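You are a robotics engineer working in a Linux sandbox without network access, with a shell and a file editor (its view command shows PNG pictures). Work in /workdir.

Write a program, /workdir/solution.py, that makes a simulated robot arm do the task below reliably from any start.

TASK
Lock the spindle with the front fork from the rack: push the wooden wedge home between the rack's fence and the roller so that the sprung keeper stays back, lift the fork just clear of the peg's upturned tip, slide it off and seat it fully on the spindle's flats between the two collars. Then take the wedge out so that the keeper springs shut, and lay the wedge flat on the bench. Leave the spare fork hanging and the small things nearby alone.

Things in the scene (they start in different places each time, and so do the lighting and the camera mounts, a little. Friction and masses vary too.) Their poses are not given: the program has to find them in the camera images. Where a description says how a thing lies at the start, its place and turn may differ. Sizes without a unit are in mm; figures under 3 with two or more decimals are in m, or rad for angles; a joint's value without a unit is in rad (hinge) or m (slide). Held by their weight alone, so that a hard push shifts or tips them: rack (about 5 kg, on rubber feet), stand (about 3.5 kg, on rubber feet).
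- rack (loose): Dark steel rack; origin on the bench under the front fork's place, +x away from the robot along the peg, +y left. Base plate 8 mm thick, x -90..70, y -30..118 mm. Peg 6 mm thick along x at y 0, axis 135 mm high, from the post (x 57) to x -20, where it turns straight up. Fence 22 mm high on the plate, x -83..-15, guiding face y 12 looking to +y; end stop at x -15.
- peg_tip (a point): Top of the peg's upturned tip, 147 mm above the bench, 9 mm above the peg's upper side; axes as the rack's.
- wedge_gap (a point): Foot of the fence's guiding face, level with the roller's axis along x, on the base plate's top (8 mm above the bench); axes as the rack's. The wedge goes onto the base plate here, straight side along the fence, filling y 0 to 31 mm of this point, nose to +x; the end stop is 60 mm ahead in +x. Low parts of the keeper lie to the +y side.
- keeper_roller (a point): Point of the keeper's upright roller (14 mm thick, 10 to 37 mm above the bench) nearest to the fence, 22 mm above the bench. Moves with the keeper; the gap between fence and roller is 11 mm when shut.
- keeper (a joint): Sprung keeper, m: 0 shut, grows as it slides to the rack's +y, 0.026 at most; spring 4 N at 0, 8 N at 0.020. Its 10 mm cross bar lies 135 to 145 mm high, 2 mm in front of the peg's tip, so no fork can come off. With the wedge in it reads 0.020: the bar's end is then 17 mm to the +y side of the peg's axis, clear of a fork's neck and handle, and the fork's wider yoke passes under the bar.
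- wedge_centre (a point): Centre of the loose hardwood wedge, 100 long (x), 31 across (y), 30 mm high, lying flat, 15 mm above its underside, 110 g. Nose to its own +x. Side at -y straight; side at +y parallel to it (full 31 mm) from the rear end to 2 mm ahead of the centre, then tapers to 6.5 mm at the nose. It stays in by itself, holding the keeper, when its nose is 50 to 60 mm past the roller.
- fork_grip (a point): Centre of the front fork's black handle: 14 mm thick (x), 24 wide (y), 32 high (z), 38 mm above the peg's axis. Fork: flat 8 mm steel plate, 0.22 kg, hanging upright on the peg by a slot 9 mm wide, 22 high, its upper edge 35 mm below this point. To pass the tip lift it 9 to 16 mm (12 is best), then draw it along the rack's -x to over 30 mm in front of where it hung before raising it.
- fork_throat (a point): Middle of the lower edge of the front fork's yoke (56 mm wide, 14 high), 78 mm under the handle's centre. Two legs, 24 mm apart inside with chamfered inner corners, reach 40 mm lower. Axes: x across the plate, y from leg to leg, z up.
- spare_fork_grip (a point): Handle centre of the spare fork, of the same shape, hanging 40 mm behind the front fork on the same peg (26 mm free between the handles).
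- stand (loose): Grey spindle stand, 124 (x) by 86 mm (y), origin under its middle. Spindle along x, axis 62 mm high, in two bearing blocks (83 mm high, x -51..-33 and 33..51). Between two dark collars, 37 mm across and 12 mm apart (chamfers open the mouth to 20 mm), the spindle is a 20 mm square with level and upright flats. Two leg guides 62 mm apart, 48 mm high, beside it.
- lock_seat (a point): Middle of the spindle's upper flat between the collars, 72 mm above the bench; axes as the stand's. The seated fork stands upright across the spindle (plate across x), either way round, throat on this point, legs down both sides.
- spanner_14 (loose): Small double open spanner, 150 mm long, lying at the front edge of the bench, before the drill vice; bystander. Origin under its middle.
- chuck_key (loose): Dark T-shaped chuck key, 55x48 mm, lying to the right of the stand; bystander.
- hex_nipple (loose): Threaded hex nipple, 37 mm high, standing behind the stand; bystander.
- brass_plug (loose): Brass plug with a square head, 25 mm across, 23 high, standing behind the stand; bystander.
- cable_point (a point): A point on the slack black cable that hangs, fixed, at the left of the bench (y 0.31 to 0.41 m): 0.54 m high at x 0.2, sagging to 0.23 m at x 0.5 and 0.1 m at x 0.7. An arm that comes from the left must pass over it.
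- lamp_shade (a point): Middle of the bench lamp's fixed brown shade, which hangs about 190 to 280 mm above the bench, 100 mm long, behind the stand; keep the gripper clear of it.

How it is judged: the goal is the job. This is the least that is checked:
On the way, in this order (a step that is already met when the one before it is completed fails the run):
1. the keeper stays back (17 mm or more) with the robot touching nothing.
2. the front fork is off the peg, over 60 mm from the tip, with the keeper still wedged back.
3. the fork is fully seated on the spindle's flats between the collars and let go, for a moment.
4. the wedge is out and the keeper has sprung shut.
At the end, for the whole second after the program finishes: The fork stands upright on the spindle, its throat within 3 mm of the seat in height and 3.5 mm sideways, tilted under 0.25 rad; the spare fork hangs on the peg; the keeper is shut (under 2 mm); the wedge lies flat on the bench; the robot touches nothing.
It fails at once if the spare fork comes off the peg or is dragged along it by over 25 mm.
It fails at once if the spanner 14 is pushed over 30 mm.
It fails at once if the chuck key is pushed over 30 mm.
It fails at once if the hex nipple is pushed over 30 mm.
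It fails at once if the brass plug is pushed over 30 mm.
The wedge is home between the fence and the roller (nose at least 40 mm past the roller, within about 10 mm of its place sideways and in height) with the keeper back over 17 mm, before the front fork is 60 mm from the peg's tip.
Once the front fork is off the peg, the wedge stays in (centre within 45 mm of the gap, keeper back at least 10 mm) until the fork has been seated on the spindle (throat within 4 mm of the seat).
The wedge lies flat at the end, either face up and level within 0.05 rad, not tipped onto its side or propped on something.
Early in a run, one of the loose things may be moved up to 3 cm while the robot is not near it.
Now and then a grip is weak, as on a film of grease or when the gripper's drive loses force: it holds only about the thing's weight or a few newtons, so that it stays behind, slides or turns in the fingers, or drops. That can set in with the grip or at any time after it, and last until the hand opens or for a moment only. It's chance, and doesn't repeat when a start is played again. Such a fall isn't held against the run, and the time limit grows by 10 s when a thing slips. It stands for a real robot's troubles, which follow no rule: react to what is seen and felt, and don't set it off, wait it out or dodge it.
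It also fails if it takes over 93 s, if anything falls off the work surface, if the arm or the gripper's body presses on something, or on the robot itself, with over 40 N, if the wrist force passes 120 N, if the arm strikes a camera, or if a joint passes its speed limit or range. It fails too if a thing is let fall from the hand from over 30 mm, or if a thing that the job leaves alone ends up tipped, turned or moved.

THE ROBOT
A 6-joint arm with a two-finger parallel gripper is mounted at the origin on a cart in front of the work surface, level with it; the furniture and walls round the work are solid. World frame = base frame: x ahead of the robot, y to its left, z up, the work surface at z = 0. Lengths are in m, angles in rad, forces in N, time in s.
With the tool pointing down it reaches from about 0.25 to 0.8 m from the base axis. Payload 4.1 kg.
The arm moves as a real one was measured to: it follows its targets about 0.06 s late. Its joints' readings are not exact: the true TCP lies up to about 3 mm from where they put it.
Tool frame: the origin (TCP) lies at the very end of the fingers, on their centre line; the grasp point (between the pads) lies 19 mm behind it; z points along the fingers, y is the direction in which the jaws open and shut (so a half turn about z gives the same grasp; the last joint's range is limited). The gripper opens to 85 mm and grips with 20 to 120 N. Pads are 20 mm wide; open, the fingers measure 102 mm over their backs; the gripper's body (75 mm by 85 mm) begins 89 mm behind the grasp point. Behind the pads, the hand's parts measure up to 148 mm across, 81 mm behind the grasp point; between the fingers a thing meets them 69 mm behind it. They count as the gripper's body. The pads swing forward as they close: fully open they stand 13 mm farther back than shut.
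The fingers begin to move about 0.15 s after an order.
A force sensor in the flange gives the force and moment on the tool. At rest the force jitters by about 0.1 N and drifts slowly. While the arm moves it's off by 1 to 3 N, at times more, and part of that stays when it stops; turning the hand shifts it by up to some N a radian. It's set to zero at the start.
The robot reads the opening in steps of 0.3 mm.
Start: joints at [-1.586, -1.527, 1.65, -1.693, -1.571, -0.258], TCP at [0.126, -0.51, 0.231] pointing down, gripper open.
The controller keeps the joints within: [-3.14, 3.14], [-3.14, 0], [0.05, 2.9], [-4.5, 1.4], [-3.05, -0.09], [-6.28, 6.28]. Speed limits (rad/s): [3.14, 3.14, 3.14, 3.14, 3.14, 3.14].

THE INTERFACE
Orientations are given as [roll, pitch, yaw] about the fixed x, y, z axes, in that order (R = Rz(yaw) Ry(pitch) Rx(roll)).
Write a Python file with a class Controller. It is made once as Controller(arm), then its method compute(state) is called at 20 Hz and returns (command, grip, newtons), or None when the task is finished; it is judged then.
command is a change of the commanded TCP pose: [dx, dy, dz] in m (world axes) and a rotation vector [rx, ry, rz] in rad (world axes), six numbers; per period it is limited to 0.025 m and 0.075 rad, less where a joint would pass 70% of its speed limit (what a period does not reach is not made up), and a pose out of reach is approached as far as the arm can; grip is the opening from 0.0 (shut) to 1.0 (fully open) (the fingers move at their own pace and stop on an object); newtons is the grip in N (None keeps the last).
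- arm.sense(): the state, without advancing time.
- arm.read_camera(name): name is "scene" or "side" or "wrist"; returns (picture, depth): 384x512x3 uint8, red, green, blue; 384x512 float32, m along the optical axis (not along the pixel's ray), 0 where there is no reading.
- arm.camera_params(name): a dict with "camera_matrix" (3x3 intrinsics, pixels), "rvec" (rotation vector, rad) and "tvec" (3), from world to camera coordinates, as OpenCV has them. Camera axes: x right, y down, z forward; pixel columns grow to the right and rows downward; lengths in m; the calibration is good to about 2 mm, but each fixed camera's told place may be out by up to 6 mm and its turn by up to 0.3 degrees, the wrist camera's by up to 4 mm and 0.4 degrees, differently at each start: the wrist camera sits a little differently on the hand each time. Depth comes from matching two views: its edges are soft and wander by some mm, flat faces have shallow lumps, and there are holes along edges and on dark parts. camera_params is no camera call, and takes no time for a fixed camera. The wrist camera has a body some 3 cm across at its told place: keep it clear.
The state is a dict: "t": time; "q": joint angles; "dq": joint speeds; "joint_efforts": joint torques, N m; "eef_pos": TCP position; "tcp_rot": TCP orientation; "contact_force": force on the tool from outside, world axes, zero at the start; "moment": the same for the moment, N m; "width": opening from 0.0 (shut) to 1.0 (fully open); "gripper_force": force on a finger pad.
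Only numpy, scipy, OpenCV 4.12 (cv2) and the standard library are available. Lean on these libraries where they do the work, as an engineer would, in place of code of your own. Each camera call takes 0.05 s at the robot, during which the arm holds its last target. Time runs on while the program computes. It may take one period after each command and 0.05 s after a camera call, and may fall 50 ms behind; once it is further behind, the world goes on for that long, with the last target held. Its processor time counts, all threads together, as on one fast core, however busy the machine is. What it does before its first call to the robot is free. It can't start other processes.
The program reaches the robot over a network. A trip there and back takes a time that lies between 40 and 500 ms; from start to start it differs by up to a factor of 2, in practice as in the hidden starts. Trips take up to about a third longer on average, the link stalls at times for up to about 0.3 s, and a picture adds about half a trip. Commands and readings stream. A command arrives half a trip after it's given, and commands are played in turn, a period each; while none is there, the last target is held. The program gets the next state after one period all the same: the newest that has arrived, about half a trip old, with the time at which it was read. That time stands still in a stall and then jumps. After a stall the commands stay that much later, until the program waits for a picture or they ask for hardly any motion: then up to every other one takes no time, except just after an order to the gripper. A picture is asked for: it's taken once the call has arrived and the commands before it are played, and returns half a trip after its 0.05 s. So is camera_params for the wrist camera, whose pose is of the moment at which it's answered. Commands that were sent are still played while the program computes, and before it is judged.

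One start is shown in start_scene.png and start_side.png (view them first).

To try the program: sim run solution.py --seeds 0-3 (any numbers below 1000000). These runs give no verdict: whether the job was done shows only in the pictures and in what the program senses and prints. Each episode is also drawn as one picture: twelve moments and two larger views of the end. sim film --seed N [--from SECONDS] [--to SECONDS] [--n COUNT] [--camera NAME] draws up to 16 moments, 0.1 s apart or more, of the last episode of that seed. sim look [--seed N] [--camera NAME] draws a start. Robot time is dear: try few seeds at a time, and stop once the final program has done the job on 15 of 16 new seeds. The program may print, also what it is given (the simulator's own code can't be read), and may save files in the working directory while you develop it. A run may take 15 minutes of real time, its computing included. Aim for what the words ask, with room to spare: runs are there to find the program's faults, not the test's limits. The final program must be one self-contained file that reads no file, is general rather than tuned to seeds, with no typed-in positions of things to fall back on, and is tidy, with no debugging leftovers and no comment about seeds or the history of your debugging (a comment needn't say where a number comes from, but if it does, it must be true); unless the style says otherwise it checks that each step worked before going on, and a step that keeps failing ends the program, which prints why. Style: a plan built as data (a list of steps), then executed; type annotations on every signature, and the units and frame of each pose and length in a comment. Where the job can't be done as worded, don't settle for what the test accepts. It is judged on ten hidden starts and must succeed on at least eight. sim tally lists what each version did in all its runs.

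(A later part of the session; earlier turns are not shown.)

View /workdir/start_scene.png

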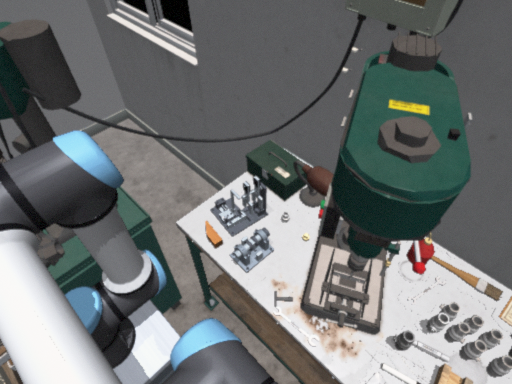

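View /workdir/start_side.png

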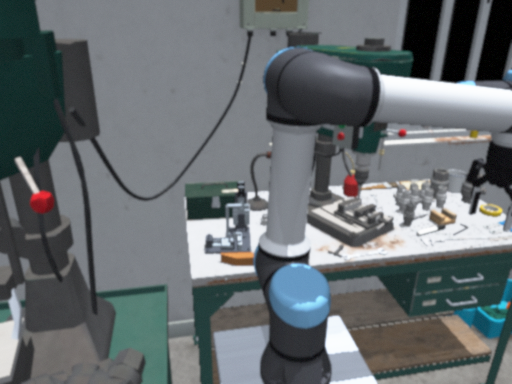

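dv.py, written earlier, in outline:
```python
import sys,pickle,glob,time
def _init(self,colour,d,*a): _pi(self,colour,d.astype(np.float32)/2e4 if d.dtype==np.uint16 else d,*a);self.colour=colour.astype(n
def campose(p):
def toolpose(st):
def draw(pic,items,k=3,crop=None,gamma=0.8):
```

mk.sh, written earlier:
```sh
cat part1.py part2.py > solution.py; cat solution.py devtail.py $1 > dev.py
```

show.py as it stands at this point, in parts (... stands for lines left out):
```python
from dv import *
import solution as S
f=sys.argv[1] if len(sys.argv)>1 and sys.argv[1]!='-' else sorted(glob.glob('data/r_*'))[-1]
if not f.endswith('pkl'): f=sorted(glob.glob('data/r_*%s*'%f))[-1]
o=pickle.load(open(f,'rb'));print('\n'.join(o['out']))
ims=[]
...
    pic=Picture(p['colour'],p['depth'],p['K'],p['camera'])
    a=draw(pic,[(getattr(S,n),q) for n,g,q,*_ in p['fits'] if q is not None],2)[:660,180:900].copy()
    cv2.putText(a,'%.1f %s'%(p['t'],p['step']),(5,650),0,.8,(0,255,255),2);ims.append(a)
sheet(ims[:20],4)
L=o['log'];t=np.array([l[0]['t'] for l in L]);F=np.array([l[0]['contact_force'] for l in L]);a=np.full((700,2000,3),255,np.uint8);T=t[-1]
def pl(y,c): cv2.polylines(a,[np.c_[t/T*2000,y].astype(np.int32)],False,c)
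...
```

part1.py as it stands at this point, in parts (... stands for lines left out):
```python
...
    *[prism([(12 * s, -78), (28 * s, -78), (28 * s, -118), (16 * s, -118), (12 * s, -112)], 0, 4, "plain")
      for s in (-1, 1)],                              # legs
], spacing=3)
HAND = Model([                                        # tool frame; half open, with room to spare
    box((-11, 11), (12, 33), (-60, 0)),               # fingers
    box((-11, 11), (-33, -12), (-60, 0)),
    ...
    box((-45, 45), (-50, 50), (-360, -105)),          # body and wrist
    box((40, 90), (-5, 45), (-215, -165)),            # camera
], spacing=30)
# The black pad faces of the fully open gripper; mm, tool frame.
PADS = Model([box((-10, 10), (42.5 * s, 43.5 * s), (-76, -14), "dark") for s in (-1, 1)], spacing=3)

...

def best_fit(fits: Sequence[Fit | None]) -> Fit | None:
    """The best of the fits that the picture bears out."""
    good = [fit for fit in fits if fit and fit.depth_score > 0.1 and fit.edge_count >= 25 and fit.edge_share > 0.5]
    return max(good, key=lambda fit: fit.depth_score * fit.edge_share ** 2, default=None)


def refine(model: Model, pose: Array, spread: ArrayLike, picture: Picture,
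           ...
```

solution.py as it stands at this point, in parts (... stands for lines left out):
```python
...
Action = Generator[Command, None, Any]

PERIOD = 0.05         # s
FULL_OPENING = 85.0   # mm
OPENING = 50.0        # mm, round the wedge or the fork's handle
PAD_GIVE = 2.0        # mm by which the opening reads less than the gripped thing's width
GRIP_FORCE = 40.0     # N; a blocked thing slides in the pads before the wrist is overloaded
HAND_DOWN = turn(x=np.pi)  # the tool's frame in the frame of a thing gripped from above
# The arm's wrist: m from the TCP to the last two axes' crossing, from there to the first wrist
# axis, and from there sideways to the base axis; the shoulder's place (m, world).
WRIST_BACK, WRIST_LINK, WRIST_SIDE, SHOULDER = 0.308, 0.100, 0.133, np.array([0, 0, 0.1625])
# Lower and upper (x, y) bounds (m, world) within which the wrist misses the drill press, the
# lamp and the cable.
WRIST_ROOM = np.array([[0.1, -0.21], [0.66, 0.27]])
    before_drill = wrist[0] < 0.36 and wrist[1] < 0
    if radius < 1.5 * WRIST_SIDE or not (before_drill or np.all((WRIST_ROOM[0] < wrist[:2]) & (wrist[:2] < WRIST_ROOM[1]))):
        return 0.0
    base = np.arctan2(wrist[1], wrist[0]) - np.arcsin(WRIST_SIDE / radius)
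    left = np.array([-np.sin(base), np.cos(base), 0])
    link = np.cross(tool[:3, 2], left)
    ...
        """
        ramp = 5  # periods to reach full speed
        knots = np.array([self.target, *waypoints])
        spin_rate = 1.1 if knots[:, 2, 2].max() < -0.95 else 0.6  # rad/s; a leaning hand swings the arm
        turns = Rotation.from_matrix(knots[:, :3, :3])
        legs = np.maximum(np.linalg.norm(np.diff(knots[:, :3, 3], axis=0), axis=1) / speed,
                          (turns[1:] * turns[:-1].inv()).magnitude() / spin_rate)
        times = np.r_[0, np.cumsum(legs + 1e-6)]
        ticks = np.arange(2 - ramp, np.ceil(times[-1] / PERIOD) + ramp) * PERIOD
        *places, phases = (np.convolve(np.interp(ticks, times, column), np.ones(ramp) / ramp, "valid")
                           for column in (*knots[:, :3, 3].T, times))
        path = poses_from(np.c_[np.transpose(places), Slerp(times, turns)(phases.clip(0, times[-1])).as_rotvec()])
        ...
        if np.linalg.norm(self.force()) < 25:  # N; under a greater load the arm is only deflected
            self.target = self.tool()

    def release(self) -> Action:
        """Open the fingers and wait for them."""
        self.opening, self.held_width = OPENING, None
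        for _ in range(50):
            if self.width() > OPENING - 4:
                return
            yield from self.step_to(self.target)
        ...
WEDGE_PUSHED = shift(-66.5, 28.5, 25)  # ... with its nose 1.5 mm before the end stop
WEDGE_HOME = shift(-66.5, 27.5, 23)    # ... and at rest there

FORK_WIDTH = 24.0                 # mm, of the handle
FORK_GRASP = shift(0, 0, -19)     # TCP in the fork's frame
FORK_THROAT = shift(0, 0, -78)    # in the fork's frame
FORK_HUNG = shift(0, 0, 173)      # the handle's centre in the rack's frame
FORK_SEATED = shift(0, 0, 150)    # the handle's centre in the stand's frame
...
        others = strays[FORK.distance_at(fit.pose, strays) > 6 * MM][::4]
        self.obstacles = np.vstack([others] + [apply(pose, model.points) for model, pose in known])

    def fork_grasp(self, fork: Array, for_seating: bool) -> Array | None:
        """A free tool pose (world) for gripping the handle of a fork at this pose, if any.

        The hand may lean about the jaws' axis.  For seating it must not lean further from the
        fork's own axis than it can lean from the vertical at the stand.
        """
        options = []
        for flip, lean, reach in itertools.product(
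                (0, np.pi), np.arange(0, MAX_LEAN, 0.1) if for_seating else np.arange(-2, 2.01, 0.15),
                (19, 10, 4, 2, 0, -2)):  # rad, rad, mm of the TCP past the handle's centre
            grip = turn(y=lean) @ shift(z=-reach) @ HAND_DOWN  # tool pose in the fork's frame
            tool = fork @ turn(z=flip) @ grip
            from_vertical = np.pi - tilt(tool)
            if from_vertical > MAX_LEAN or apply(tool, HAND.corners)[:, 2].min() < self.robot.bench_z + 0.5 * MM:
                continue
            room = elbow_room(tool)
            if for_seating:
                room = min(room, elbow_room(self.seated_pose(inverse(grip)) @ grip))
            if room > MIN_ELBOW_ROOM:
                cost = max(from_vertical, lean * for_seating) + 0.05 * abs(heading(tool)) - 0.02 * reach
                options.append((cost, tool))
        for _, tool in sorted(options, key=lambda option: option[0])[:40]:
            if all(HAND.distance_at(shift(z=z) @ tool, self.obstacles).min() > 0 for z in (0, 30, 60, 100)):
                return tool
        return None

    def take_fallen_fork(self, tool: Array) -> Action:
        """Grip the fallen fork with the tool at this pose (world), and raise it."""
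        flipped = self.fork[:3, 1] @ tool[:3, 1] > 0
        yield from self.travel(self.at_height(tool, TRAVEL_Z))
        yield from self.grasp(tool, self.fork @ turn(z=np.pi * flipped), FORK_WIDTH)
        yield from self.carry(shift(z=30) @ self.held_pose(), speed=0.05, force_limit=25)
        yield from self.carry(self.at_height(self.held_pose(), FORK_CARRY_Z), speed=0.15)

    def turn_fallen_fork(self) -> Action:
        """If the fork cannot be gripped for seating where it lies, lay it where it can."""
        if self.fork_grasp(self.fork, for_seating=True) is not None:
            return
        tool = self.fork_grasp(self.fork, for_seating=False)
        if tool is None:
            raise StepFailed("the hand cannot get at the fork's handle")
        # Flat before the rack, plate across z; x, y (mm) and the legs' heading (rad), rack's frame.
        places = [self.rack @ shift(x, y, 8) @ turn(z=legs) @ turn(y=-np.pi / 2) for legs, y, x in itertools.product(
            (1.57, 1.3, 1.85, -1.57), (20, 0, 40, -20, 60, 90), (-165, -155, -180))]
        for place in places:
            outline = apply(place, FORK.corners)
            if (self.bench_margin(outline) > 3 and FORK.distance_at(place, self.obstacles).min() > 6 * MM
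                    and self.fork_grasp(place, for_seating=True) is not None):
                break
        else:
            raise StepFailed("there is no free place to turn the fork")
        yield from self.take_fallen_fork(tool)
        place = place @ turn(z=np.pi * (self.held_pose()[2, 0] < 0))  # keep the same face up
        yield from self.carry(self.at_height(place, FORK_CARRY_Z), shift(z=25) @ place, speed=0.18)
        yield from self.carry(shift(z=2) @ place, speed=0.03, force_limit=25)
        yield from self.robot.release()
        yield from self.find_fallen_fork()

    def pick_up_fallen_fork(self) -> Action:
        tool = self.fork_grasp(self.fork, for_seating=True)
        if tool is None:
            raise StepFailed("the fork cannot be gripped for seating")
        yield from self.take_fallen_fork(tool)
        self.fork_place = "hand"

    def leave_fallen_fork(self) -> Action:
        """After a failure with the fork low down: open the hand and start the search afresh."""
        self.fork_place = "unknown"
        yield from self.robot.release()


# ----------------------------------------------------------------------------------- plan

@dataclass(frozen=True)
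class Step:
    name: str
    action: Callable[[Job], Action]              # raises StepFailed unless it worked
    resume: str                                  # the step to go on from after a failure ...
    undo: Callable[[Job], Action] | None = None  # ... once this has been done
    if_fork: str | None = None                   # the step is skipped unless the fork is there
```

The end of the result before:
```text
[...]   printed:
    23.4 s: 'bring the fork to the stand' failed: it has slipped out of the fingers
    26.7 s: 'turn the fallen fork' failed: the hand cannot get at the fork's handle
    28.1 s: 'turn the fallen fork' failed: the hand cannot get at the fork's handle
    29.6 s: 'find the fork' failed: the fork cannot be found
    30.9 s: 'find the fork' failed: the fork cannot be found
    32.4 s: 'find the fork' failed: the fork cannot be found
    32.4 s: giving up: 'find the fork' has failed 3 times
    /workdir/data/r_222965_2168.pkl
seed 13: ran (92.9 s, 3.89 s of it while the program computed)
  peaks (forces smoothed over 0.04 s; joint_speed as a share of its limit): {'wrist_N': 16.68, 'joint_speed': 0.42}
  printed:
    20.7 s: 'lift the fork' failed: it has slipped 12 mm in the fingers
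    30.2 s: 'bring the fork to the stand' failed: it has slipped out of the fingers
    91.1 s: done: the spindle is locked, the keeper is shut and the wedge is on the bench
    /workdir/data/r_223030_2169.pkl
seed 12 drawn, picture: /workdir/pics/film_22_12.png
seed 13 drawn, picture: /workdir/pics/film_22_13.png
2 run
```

```bash
cd /workdir; sed -i 's/sheet(ims\[:20\],4)/k=int(sys.argv[2]) if len(sys.argv)>2 else 0;sheet(ims[k:k+12],4)/' show.py; python3 show.py 2168 7 | tail -32; cp pics/a.png pics/c.png; python3 show.py 2169 8 | grep -v "RACK\|STAND" | tail -62
```

View /workdir/pics/c.png

View /workdir/pics/a.png

View /workdir/pics/film_22_13.png

```text
     FORK None
     FORK None
     FORK None
     FORK None
     FORK None
     FORK None
29.6 s: 'find the fork' failed: the fork cannot be found
29.6 find the fork
  look t=30.9 dev [-0. -0. -0.] F [ 0.17 -0.89  0.3 ] w 50.0 scale 1.0054 z -0.8
     RACK [ 0.02 -0.01  0.21  0.    0.    0.02] d 0.35 n 151 e 0.97
     STAND [-0.01  0.06  0.1   0.    0.   -0.11] d 0.38 n 115 e 0.92
     FORK None
     FORK None
     FORK None
     FORK None
     FORK None
     FORK None
     FORK None
30.9 s: 'find the fork' failed: the fork cannot be found
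30.9 find the fork
  look t=32.4 dev [-0. -0. -0.] F [ 0.08 -0.97  0.15] w 50.0 scale 1.0054 z -0.8
     RACK [-0.02  0.   -0.09  0.    0.   -0.01] d 0.38 n 150 e 0.97
     STAND [0.07 0.   0.08 0.   0.   0.03] d 0.42 n 117 e 0.91
     FORK None
     FORK None
     FORK None
     FORK None
     FORK None
     FORK None
     FORK None
32.4 s: 'find the fork' failed: the fork cannot be found
32.4 s: giving up: 'find the fork' has failed 3 times
19.7 lift the fork
  look t=20.7 dev [0.01 0.01 0.  ] F [ 2.58 -1.92 -0.1 ] w 23.4 scale 1.0012 z -1.0
     FORK [ -0.24   0.04 -12.45   0.     0.01  -0.  ] d 0.60 n 149 e 0.88
20.7 s: 'lift the fork' failed: it has slipped 12 mm in the fingers
  look t=21.2 dev [0.01 0.01 0.  ] F [ 2.65 -1.78 -0.31] w 23.4 scale 1.0012 z -1.0
     FORK [-0.12  0.01 -0.34  0.   -0.03  0.  ] d 0.63 n 147 e 0.88
22.3 find the fork
  look t=23.5 dev [-0.03 -0.02 -0.07] F [ 1.81 -1.67  0.75] w 50.0 scale 1.0012 z -1.0
     FORK [-0.8   0.55 -0.67 -0.75 -0.23 -0.06] d 0.50 n 109 e 0.91
23.5 grasp the fork
26.1 lift the fork
  look t=27.2 dev [-0.12 -0.    0.2 ] F [ 1.43 -1.33 -2.21] w 21.8 scale 1.0012 z -1.0
     FORK [-0.08 -0.13 -0.56 -0.    0.16  0.  ] d 0.66 n 129 e 0.78
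27.2 slide the fork off
29.5 bring the fork to the stand
30.2 s: 'bring the fork to the stand' failed: it has slipped out of the fingers
30.9 find the fork
  look t=32.2 dev [-0.01 -0.01 -0.01] F [ 2.89 -2.58  0.38] w 50.0 scale 1.0012 z -1.0
     FORK [ 0.14  2.73 -1.05 -1.56 -0.13 -1.31] d 0.68 n 212 e 0.89
     FORK None
     FORK None
     FORK None
     FORK None
     FORK None
     FORK None
32.2 turn the fallen fork
  look t=57.6 dev [-0.  0.  0.] F [ 2.35 -1.4  -0.32] w 50.0 scale 1.0012 z -1.0
     FORK [ 0.74  2.1  -3.18 -1.28  0.39 -1.41] d 0.74 n 282 e 0.93
     FORK None
     FORK None
     FORK None
     FORK None
     FORK None
     FORK None
57.6 pick up the fallen fork
66.7 bring the fork to the stand
  look t=70.9 dev [0.27 0.02 0.11] F [ 1.21  2.15 -1.94] w 20.3 scale 1.0012 z -1.0
     FORK [-0.35  0.1  -0.06  0.   -0.56  0.  ] d 0.66 n 211 e 0.79
70.9 seat the fork
73.9 check the fork is seated
  look t=80.7 dev [-0. -0. -0.] F [ 1.02 -0.98 -0.25] w 50.0 scale 1.0012 z -1.0
     FORK [-1.2   0.22 -0.92  0.03 -0.   -0.57] d 0.52 n 121 e 0.83
80.7 grasp the wedge again
  look t=82.6 dev [-0.    0.    0.01] F [ 2.02 -1.43  0.93] w 50.0 scale 1.0012 z -1.0
     WEDGE [-6.24  5.55 -0.72  0.    0.    9.58] d 0.86 n 85 e 1.00
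     WEDGE [-16.21  -0.58  -0.35   0.     0.    10.  ] d 0.71 n 42 e 0.51
     WEDGE [ 4.39 -6.89 -0.18  0.    0.   -5.1 ] d 0.70 n 49 e 0.59
     WEDGE [ 0.09 -0.14  1.25 -0.05 -1.96  0.38] d 0.85 n 84 e 1.00
     WEDGE [ 0.15  0.01  0.44 -0.05 -1.97 -0.06] d 0.85 n 84 e 1.00
85.1 take the wedge out
  look t=87.7 dev [-0.11  0.    0.09] F [ 1.91 -2.03 -1.16] w 28.7 scale 1.0018 z -1.3
     WEDGE [-0.39 -0.04 -0.47 -0.   -0.45 -0.  ] d 0.84 n 74 e 0.90
87.7 lay the wedge down
89.7 check the wedge is out
  look t=91.1 dev [0.   0.   0.02] F [ 1.27 -2.57  0.48] w 50.0 scale 1.0018 z -1.3
     WEDGE [-5.52  3.1  -0.22  0.    0.    9.11] d 0.78 n 86 e 1.00
     WEDGE [ 3.97  6.27 -0.05  0.    0.    9.14] d 0.55 n 44 e 0.52
     WEDGE None
     WEDGE [ 0.67  0.05 -0.6  -0.02 -0.59  0.07] d 0.75 n 86 e 1.00
     WEDGE [-0.04  0.02  0.02 -0.03 -0.47  0.06] d 0.75 n 86 e 1.00
     keeper -0.0
91.1 s: done: the spindle is locked, the keeper is shut and the wedge is on the bench
```

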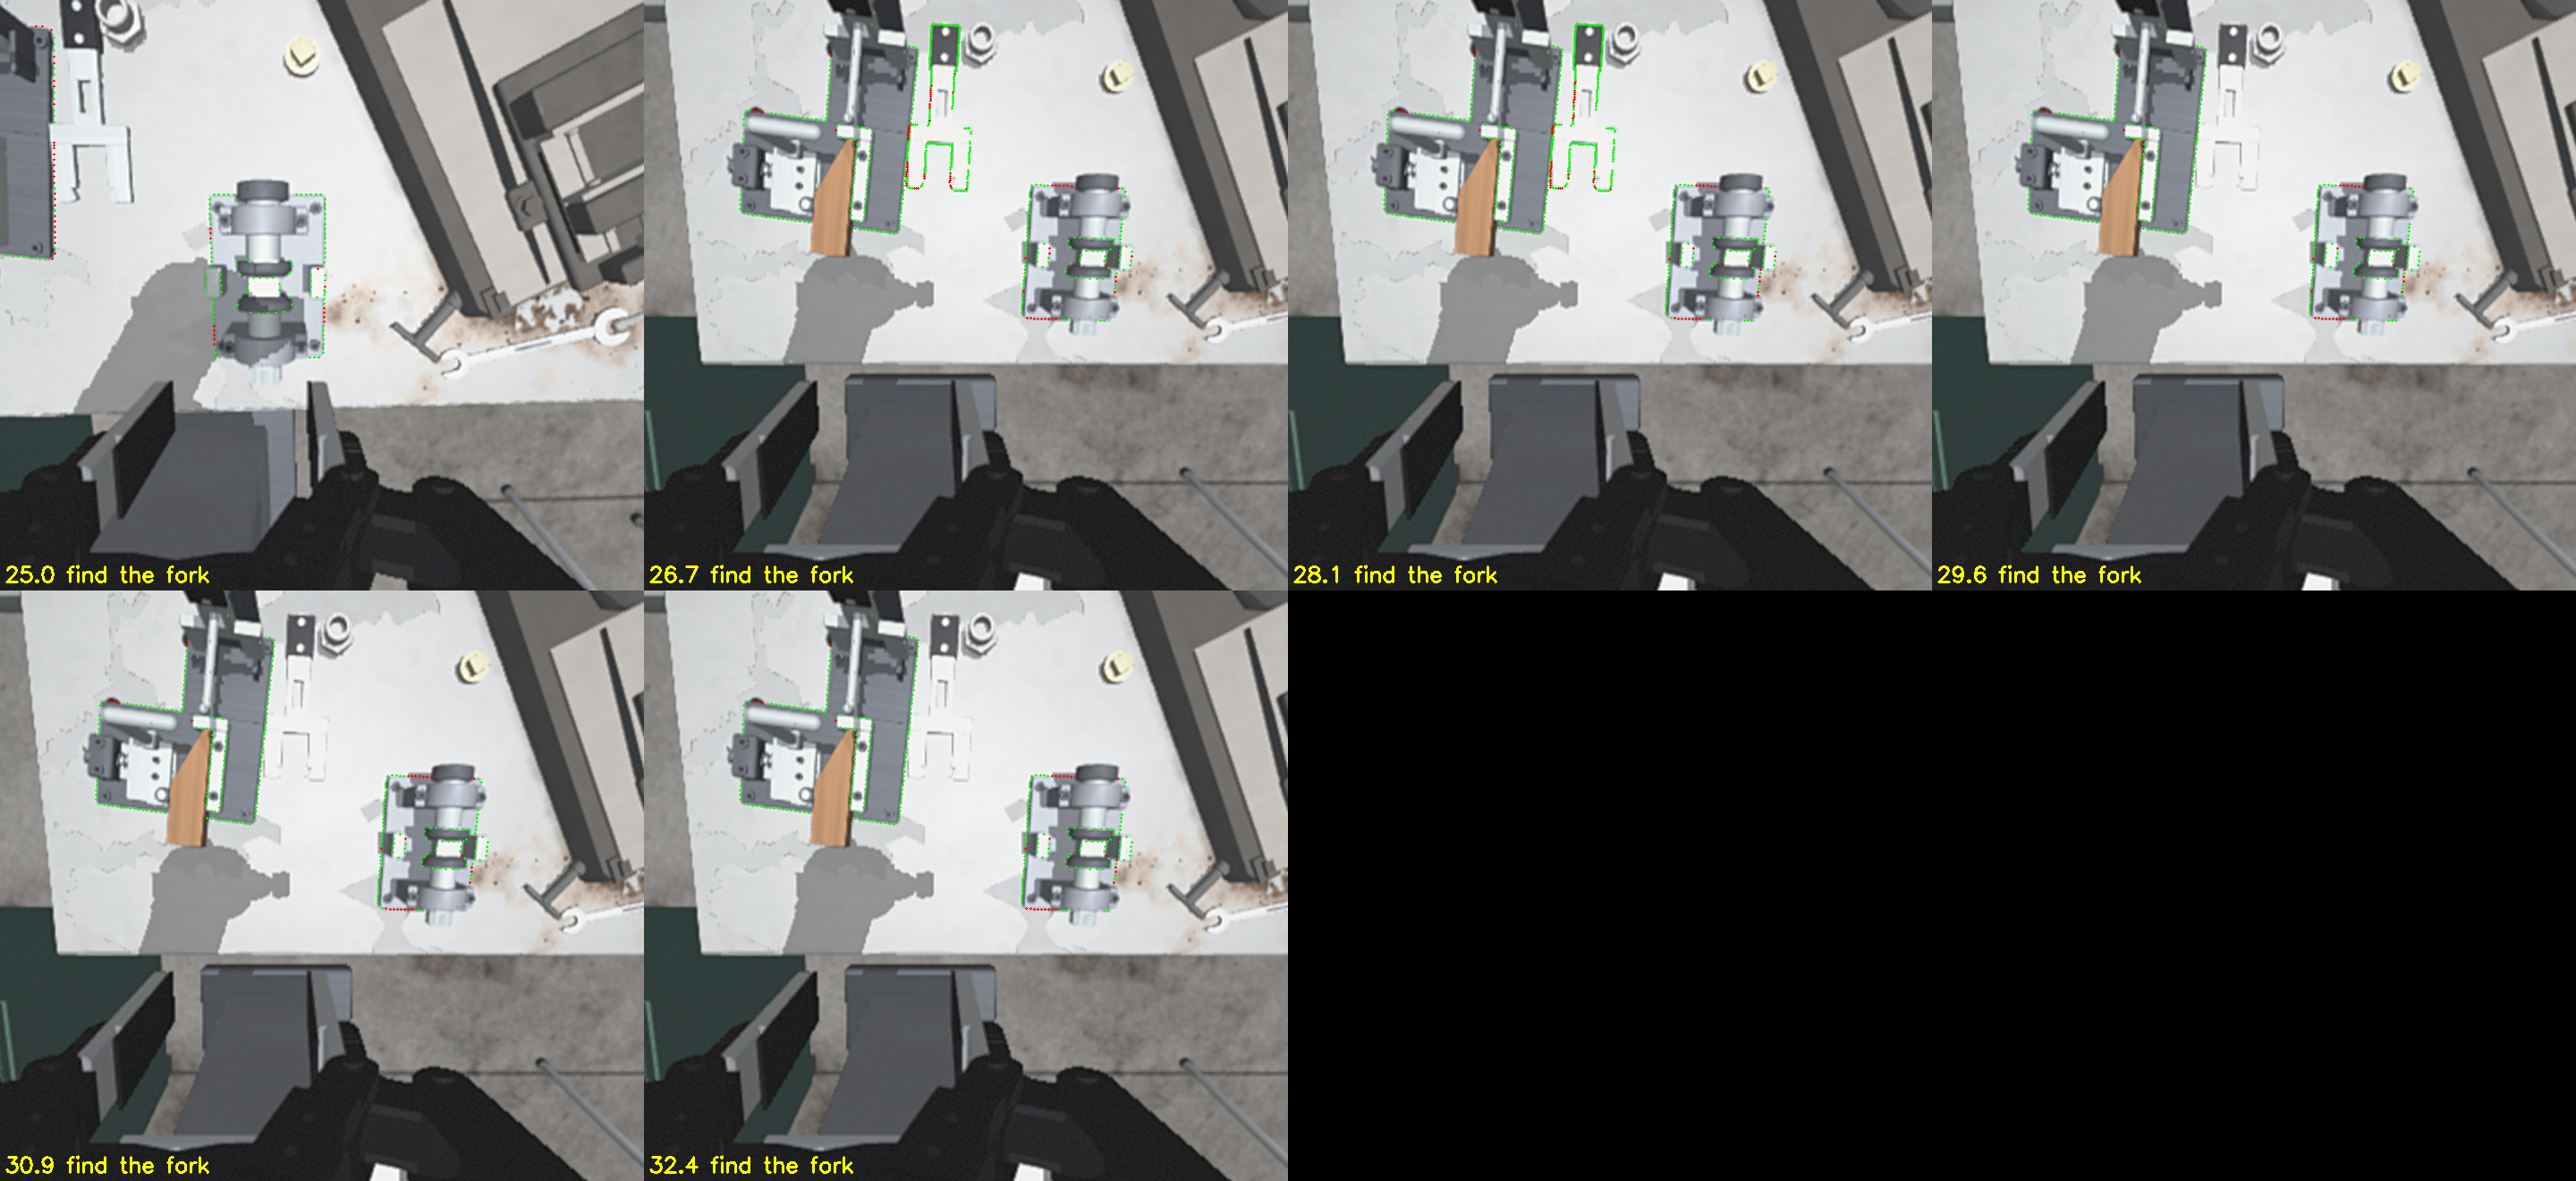

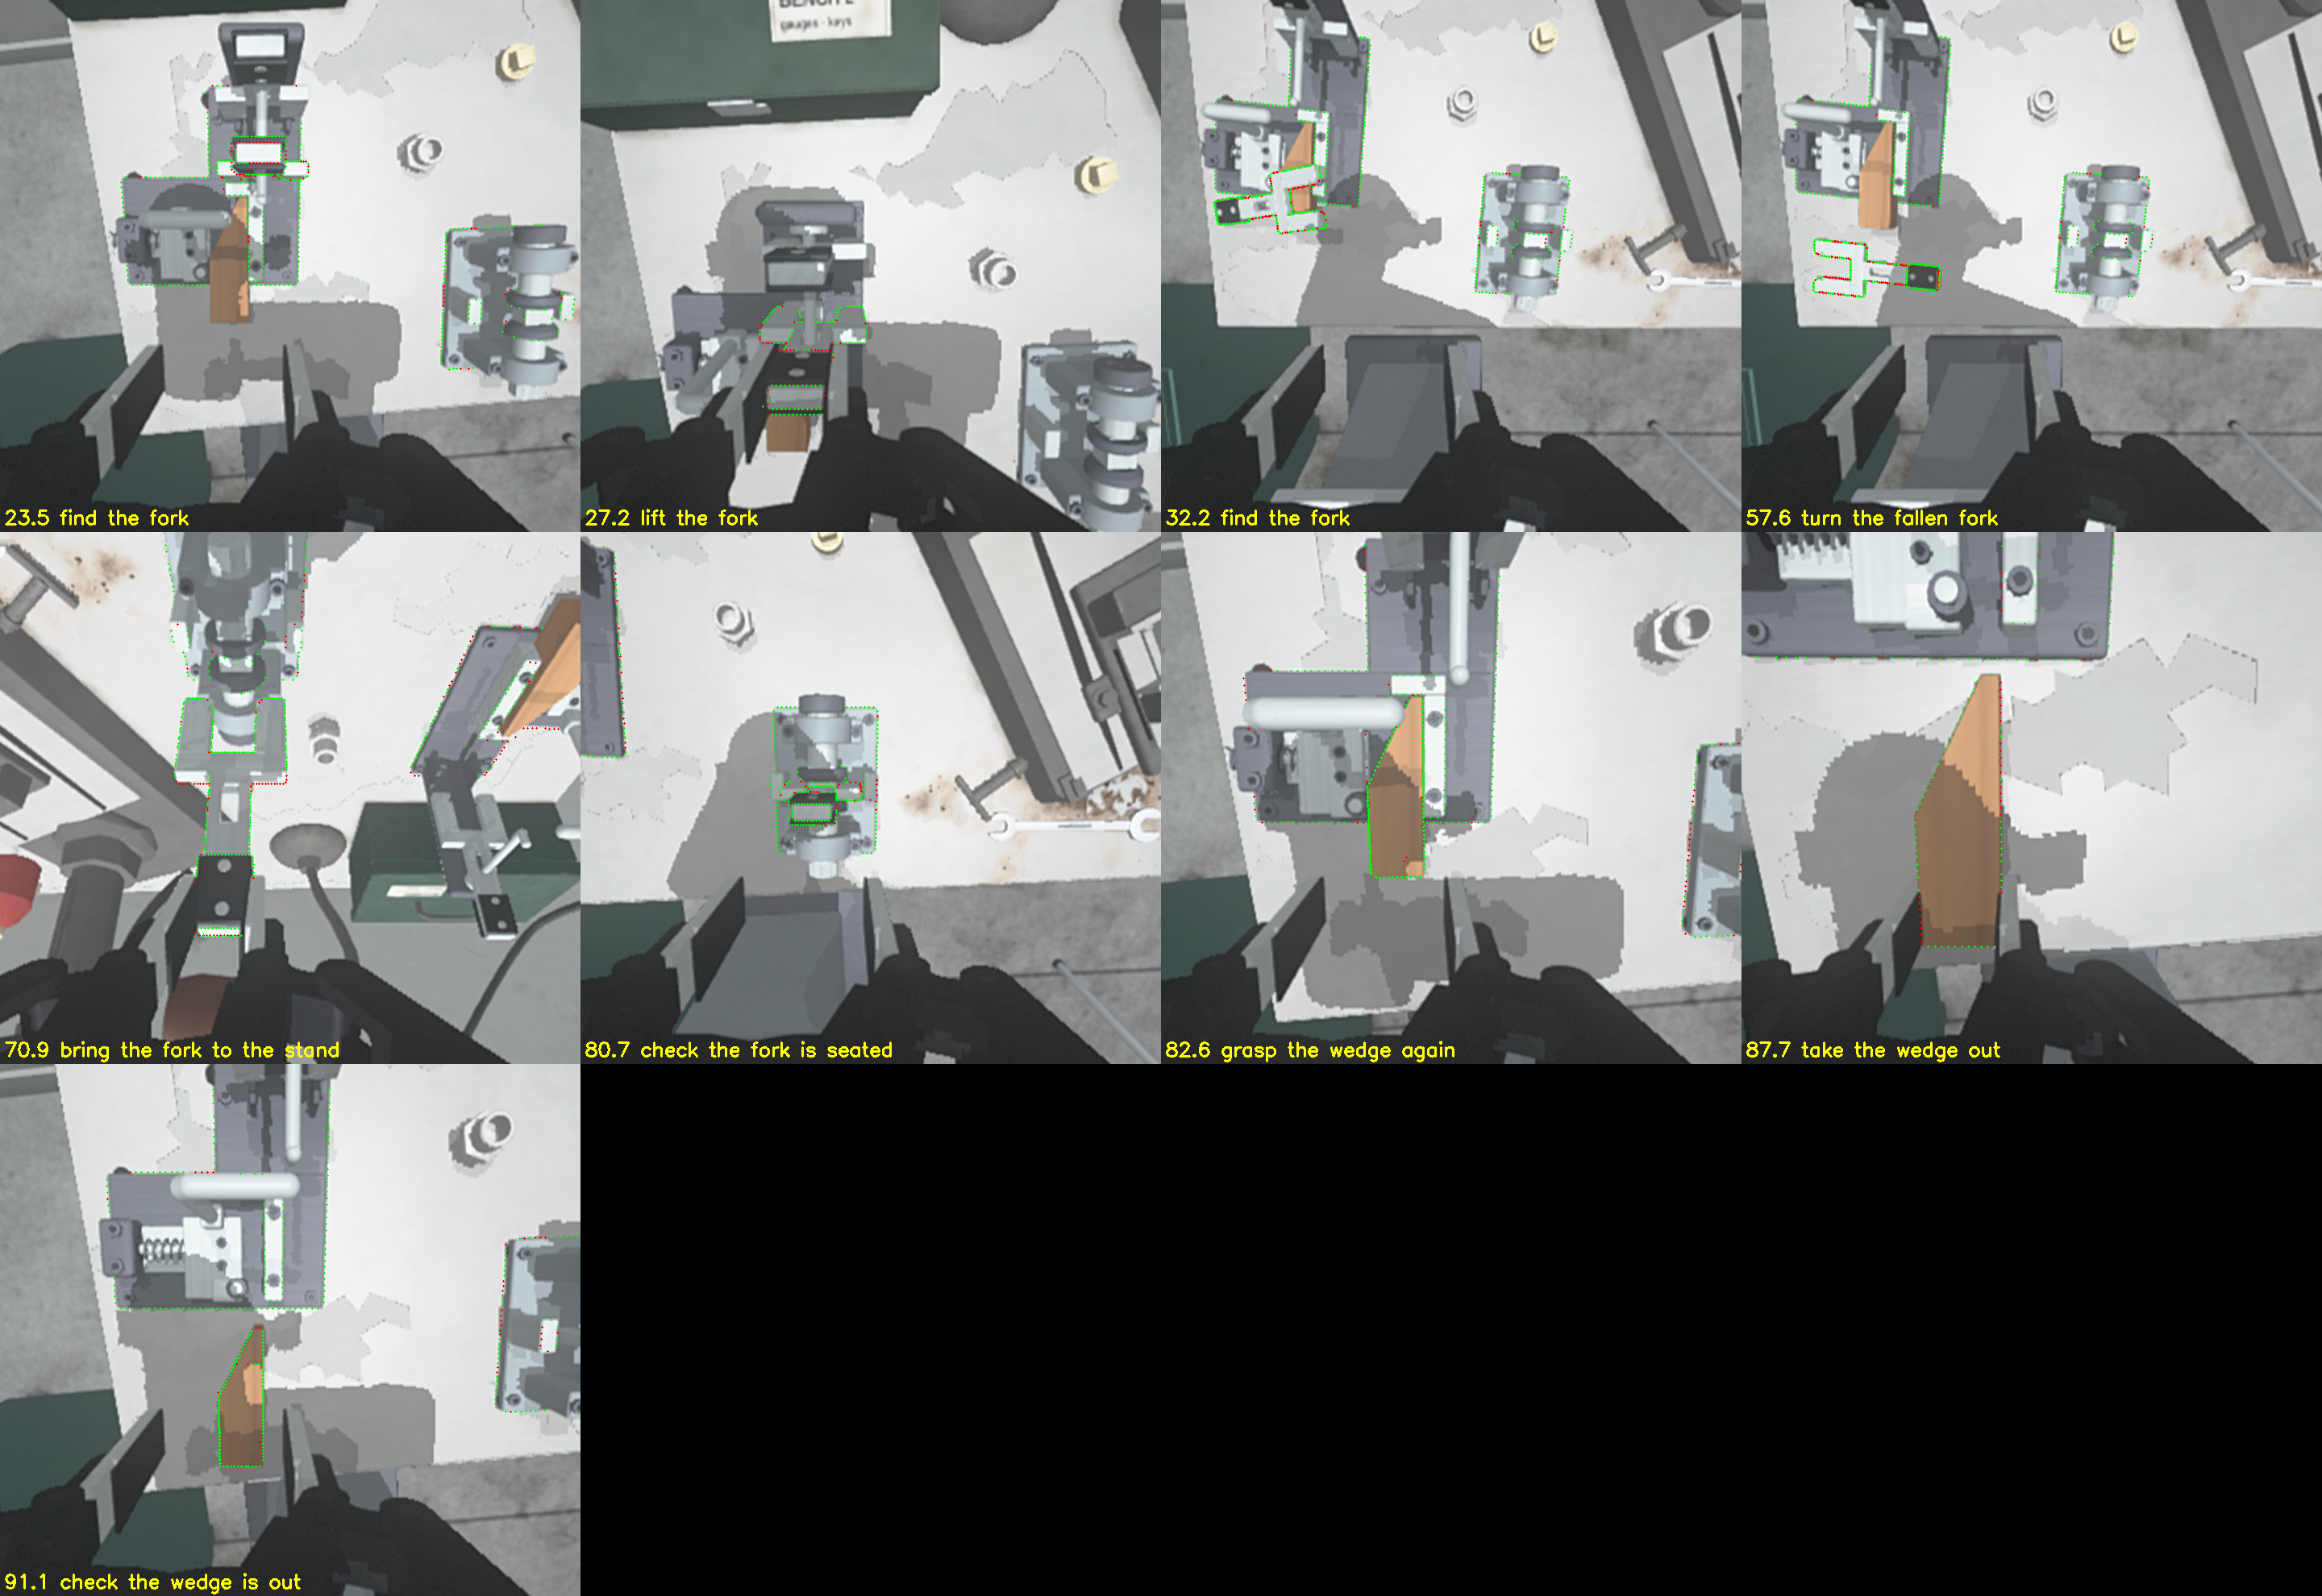

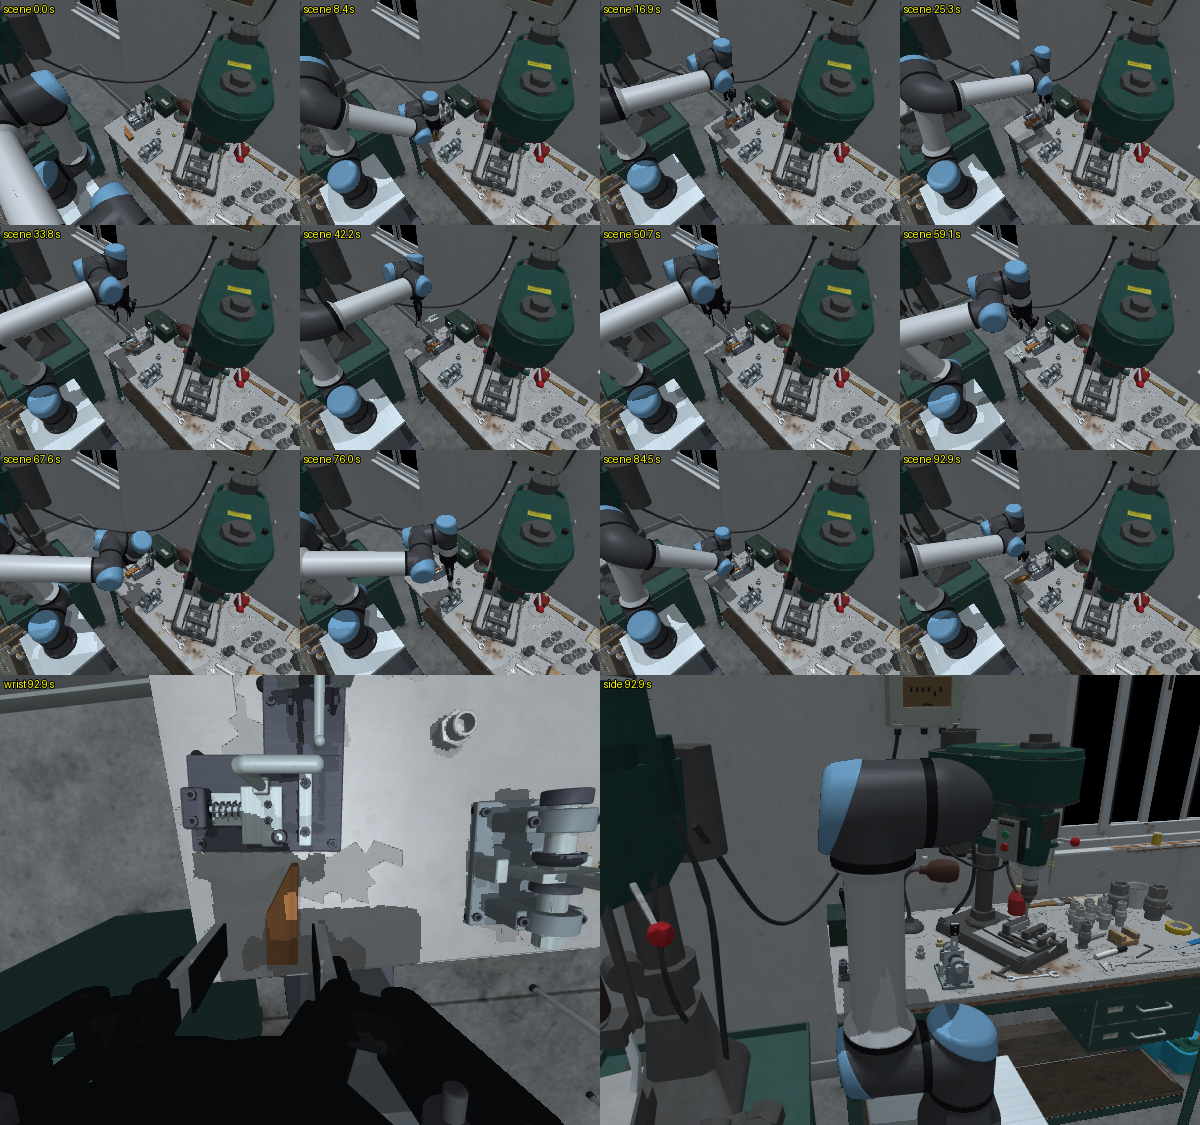

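```bash
cd /workdir; python3 - <<'E'
s=open('part1.py').read()
def rep(a,b):
    global s
    assert a in s,a
    s=s.replace(a,b)
a=s.index("HAND = Model([");b=s.index("# The black pad faces")
s=s[:a]+'''HAND = Model([                                        # tool frame; 40 mm open, with room to spare
    box((-11, 11), (16, 30), (-60, 0)),               # fingers
    box((-11, 11), (-30, -16), (-60, 0)),
    prism([(-42, -58), (42, -58), (68, -90), (68, -125), (-68, -125), (-68, -90)], 0, 21, "none"),  # knuckles
    box((-42, 42), (-47, 47), (-360, -105)),          # body and wrist
    box((40, 90), (-5, 45), (-215, -165)),            # camera
], spacing=30)
'''+s[b:]
rep('''    good = [fit for fit in fits if fit and fit.depth_score > 0.1 and fit.edge_count >= 25 and fit.edge_share > 0.5]
''','''    good = [fit for fit in fits if fit and fit.depth_score > 0.1 and fit.edge_count >= 25
            and fit.edge_share > (0.35 if fit.depth_score > 0.55 else 0.5)]  # glare can wash out edges
''')
open('part1.py','w').write(s)
s=open('part2.py').read()
a=s.index("# Lower and upper (x, y) bounds");b=s.index("    base = np.arctan2(wrist[1]")
s=s[:a]+'''

def in_free_room(points: Array) -> bool:
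    """Whether points (m, world) keep out of the fixed lamp's, drill press's and cable's regions."""
    x, y, z = points.T
    return not np.any(((x > 0.655) & (y < 0.05) & (z > 0.15)) | ((y < -0.24) & (x > 0.42)) | (y > 0.31))


def elbow_room(tool: Array) -> float:
    """Distance (m) from the shoulder to the first wrist joint at this tool pose (world): small
    when the arm folds onto itself, and 0 when the wrist is too near the base's axis."""
    wrist = tool[:3, 3] - WRIST_BACK * tool[:3, 2]
    radius = np.hypot(*wrist[:2])
    if radius < 1.5 * WRIST_SIDE:
        return 0.0
'''+s[b:]
rep('''        spin_rate = 1.1 if knots[:, 2, 2].max() < -0.95 else 0.6  # rad/s; a leaning hand swings the arm
        turns = Rotation.from_matrix(knots[:, :3, :3])
        legs = np.maximum(np.linalg.norm(np.diff(knots[:, :3, 3], axis=0), axis=1) / speed,
                          (turns[1:] * turns[:-1].inv()).magnitude() / spin_rate)
''','''        turns = Rotation.from_matrix(knots[:, :3, :3])
        spins = (turns[1:] * turns[:-1].inv()).as_rotvec()
        swings = WRIST_BACK * np.linalg.norm(np.cross(spins, knots[1:, :3, 2]), axis=1)  # m, of the wrist
        legs = np.max([np.linalg.norm(np.diff(knots[:, :3, 3], axis=0), axis=1) / speed,
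                       np.linalg.norm(spins, axis=1) / SPIN_RATE, swings / SWING_SPEED], axis=0)
''')
rep('''FULL_OPENING = 85.0 ''','''SPIN_RATE = 1.3       # rad/s of the tool
SWING_SPEED = 0.25    # m/s of the wrist, when the hand leans
FULL_OPENING = 85.0 ''')
rep('''    def release(self) -> Action:
        """Open the fingers and wait for them."""
        self.opening, self.held_width = OPENING, None
        for _ in range(50):
            if self.width() > OPENING - 4:''','''    def release(self, opening: float = OPENING) -> Action:
        """Set the fingers to `opening` (mm) and wait until they are at least that open."""
        self.opening, self.held_width = opening, None
        for _ in range(50):
            if self.width() > opening - 4:''')
rep('''PAD_GIVE = 2.0 ''','''TIGHT_OPENING = 40.0  # mm, round a fallen fork
PAD_GIVE = 2.0 ''')
a=s.index("    def fork_grasp(");b=s.index("    def leave_fallen_fork")
s=s[:a]+'''    def fork_grasp(self, fork: Array, for_seating: bool) -> Array | None:
        """A free tool pose (world) for gripping a fork at this pose, if there is one.

        The hand may lean about the jaws' axis.  For seating it takes the handle, leaning no
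        further from the fork's own axis than it can from the vertical at the stand; for moving
        the fork it may also take the neck, square on.
        """
        # Holds: mm down the fork from the handle's centre, and the lean (rad) from the fork's axis.
        if for_seating:
            holds = [(0, lean) for lean in np.arange(0, MAX_LEAN, 0.1)]
        else:
            holds = [(0, lean) for lean in np.arange(-2.1, 2.11, 0.15)]
            holds += [(42, side * lean) for side in (-1, 1) for lean in np.arange(1.1, 2.1, 0.15)]
        options = []
        for flip, (down, lean), reach in itertools.product((0, np.pi), holds, (19, 10, 4, 2, 0, -2)):
            grip = shift(z=-down) @ turn(y=lean) @ shift(z=-reach) @ HAND_DOWN  # tool pose, fork's frame
            tool = fork @ turn(z=flip) @ grip
            from_vertical, hand = np.pi - tilt(tool), apply(tool, HAND.corners)
            if from_vertical > MAX_LEAN or hand[:, 2].min() < self.robot.bench_z + 0.5 * MM or not in_free_room(hand):
                continue
            poses = [tool, self.seated_pose(inverse(grip)) @ grip] if for_seating else [tool]
            if min(map(elbow_room, poses)) > MIN_ELBOW_ROOM:
                cost = max(from_vertical, lean * for_seating) - 0.02 * reach + 0.005 * down
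                options.append((cost + 0.1 * abs(heading(tool)) + 0.2 * (lean < 0), tool))
        near = self.obstacles[np.linalg.norm(self.obstacles - fork[:3, 3], axis=1) < 0.25]
        for _, tool in sorted(options, key=lambda option: option[0]):
            if all(HAND.distance_at(shift(z=z) @ tool, near).min() > 0 for z in (0, 30, 60, 100)):
                return tool
        return None

    def take_fallen_fork(self, tool: Array) -> Action:
        """Grip the fallen fork with the tool at this pose (world), and raise it."""
        fork = self.fork @ turn(z=np.pi * (self.fork[:3, 1] @ tool[:3, 1] > 0))  # its +x on the camera's side
        yield from self.robot.release(TIGHT_OPENING)
        yield from self.travel(self.at_height(tool, TRAVEL_Z))
        yield from self.grasp(tool, fork, NECK_WIDTH if offset(fork, tool)[2] < -25 else FORK_WIDTH)
        yield from self.carry(shift(z=30) @ self.held_pose(), speed=0.06, force_limit=25)
        yield from self.carry(self.at_height(self.held_pose(), FORK_CARRY_Z), speed=0.2)

    def turning_place(self) -> Array:
        """A pose (world), flat before the rack, at which the fork can be gripped for seating."""
        # The legs' heading (rad) and the handle's y and x (mm), in the rack's frame.
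        for legs, y, x in itertools.product((1.57, 1.3, 1.85, -1.57), (20, 0, 40, -20, 60, 90), (-165, -155, -180)):
            place = self.rack @ shift(x, y, 7.5) @ turn(z=legs) @ turn(y=-np.pi / 2)
            if (self.bench_margin(apply(place, FORK.corners)) > 3
                    and FORK.distance_at(place, self.obstacles).min() > 6 * MM
                    and self.fork_grasp(place, for_seating=True) is not None):
                return place
        raise StepFailed("there is no free place to turn the fork")

    def turn_fallen_fork(self) -> Action:
        """If the fork cannot be gripped for seating where it lies, lay it where it can."""
        if self.fork_grasp(self.fork, for_seating=True) is not None:
            return
        tool = self.fork_grasp(self.fork, for_seating=False)
        if tool is None:
            raise StepFailed("the hand cannot get at the fork")
        place = self.turning_place()
        yield from self.take_fallen_fork(tool)
        place = place @ turn(z=np.pi * (inverse(self.in_hand)[0, 2] > 0))  # the hand stays above it
        yield from self.carry(self.at_height(place, FORK_CARRY_Z), shift(z=25) @ place, speed=0.2)
        yield from self.carry(shift(z=2) @ place, speed=0.035, force_limit=25)
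        yield from self.robot.release(TIGHT_OPENING)
        yield from self.robot.move(self.at_height(self.robot.target, TRAVEL_Z), speed=0.3)
        picture = yield from self.robot.look()
        fit = track(FORK, place, (3, 8, 10, 0.15, 0.05, 0.05), (2, 3, 3, 0.05, 0.05, 0.05), picture)
        if fit is None:
            raise StepFailed("the fork is not where it was laid")
        self.fork = fit.pose

    def pick_up_fallen_fork(self) -> Action:
        tool = self.fork_grasp(self.fork, for_seating=True)
        if tool is None:
            raise StepFailed("the fork cannot be gripped for seating")
        yield from self.take_fallen_fork(tool)
        self.fork_place = "hand"

'''+s[b:]
rep('''FORK_WIDTH = 24.0                 # mm, of the handle
''','''FORK_WIDTH = 24.0                 # mm, of the handle
NECK_WIDTH = 20.0                 # mm
''')
rep('''        """After a failure with the fork low down: open the hand and start the search afresh."""
        self.fork_place = "unknown"
        yield from self.robot.release()''','''        """After a failure with the fork lost or still lying: open up and search afresh."""
        self.fork_place = "unknown"
        yield from self.robot.release(TIGHT_OPENING)
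        yield from self.robot.move(self.at_height(self.robot.target, TRAVEL_Z), speed=0.2)''')
open('part2.py','w').write(s)
E
sh mk.sh inj.py; cat > t6.py <<'E'
from dv import *
import solution as S
class R: pass
for f in sys.argv[1:]:
  o=pickle.load(open(glob.glob('data/r_*%s*'%f)[0],'rb'))
  for p in o['pics'][1:]:
    if abs(p['tool'][2,3]-.31)>.002: continue
    pic=Picture(p['colour'],p['depth'],p['K'],p['camera']);r=R();r.bench_z=-.001;j=Job(r);j.rack=o['poses']['rack'];j.stand=o['poses']['stand'];j.wedge=j.rack@WEDGE_HOME
    c=pic.cloud();level=c[abs(c[:,2])<.002,:2];j.bench_edges=ConvexHull(level[KDTree(level).query_ball_point(level,.008,return_length=True)>=6]).equations
    def g(*a):
        return pic
        yield
    j.travel=lambda x:iter(());j.look=g
    S0=S.refine
    def rf(*a,**k):
        x=S0(*a,**k)
        if x.depth_score>.25: print('   ',round(x.depth_score,2),x.edge_count,round(x.edge_share,2))
        return x
    S.refine=rf;t=time.time()
    try:
        list(j.find_fallen_fork());print(p['t'],offset(np.eye(4),j.fork),time.time()-t)
        for m in (True,False):
            t=time.time();T=j.fork_grasp(j.fork,m);print('  seat' if m else '  move',None if T is None else (offset(j.fork,T)[:3],round(np.pi-tilt(T),2),round(heading(T),2)),round(time.time()-t,2))
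        t=time.time();print('  place',offset(j.rack,j.turning_place())[:3],time.time()-t)
    except StepFailed as e: print(p['t'],e)
    S.refine=S0
E
OMP_NUM_THREADS=1 python3 t6.py 2168 2169
```

```text
    0.77 231 0.81
    0.78 233 0.81
    0.48 77 0.34
    0.51 74 0.33
    0.32 56 0.31
    0.44 72 0.35
    0.29 66 0.33
    0.38 55 0.44
    0.38 54 0.41
26.6583 [661.004 -45.571   5.814   2.159  -0.069   2.227] 0.5724804401397705
  seat None 0.0
  move None 0.05
  place [-165.    20.     7.5] 0.011927604675292969
    0.74 70 0.26
    0.77 83 0.31
    0.46 79 0.36
    0.45 72 0.33
    0.38 85 0.39
    0.41 85 0.38
    0.37 26 0.2
    0.4 26 0.19
    0.35 51 0.39
    0.39 48 0.37
28.0667 the fork cannot be found
    0.63 66 0.23
    0.7 37 0.13
    0.48 73 0.32
    0.51 65 0.29
    0.27 58 0.3
    0.36 27 0.17
    0.3 69 0.47
    0.3 56 0.37
    0.4 42 0.35
29.6417 the fork cannot be found
    0.77 72 0.26
    0.74 74 0.28
    0.48 74 0.33
    0.49 80 0.36
    0.47 85 0.4
    0.49 80 0.36
    0.8 43 0.17
    0.38 65 0.48
    0.4 56 0.44
30.95 the fork cannot be found
    0.75 80 0.29
    0.8 82 0.3
    0.48 70 0.32
    0.48 75 0.34
    0.27 65 0.38
    0.35 46 0.2
    0.29 39 0.13
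    0.38 49 0.37
    0.41 37 0.31
32.35 the fork cannot be found
    0.68 210 0.89
    0.68 206 0.87
    0.41 70 0.31
    0.45 77 0.33
    0.33 46 0.18
    0.62 35 0.13
    0.39 66 0.35
    0.49 89 0.42
    0.38 42 0.45
    0.47 43 0.43
32.2 [501.677 165.268  11.645  -1.47   -1.572  -0.843] 0.5690932273864746
  seat None 0.0
  move (array([ 1.726,  0.   , -1.01 ]), 0.08, -1.47) 0.04
  place [-165.   -20.     7.5] 0.013320446014404297
    0.73 280 0.92
    0.73 280 0.92
    0.48 70 0.32
    0.49 75 0.33
    0.33 39 0.15
    0.75 36 0.14
    0.42 76 0.38
    0.47 79 0.37
    0.29 42 0.3
    0.39 30 0.29
57.6 [432.26   54.246   5.787   1.113  -1.223   1.151] 0.5865640640258789
  seat (array([ 1.435, -0.   ,  1.393]), 0.73, 1.47) 0.01
  move (array([-3.99 ,  0.   , -0.283]), 0.03, 1.47) 0.03
  place [-165.   -20.     7.5] 0.013207674026489258
```

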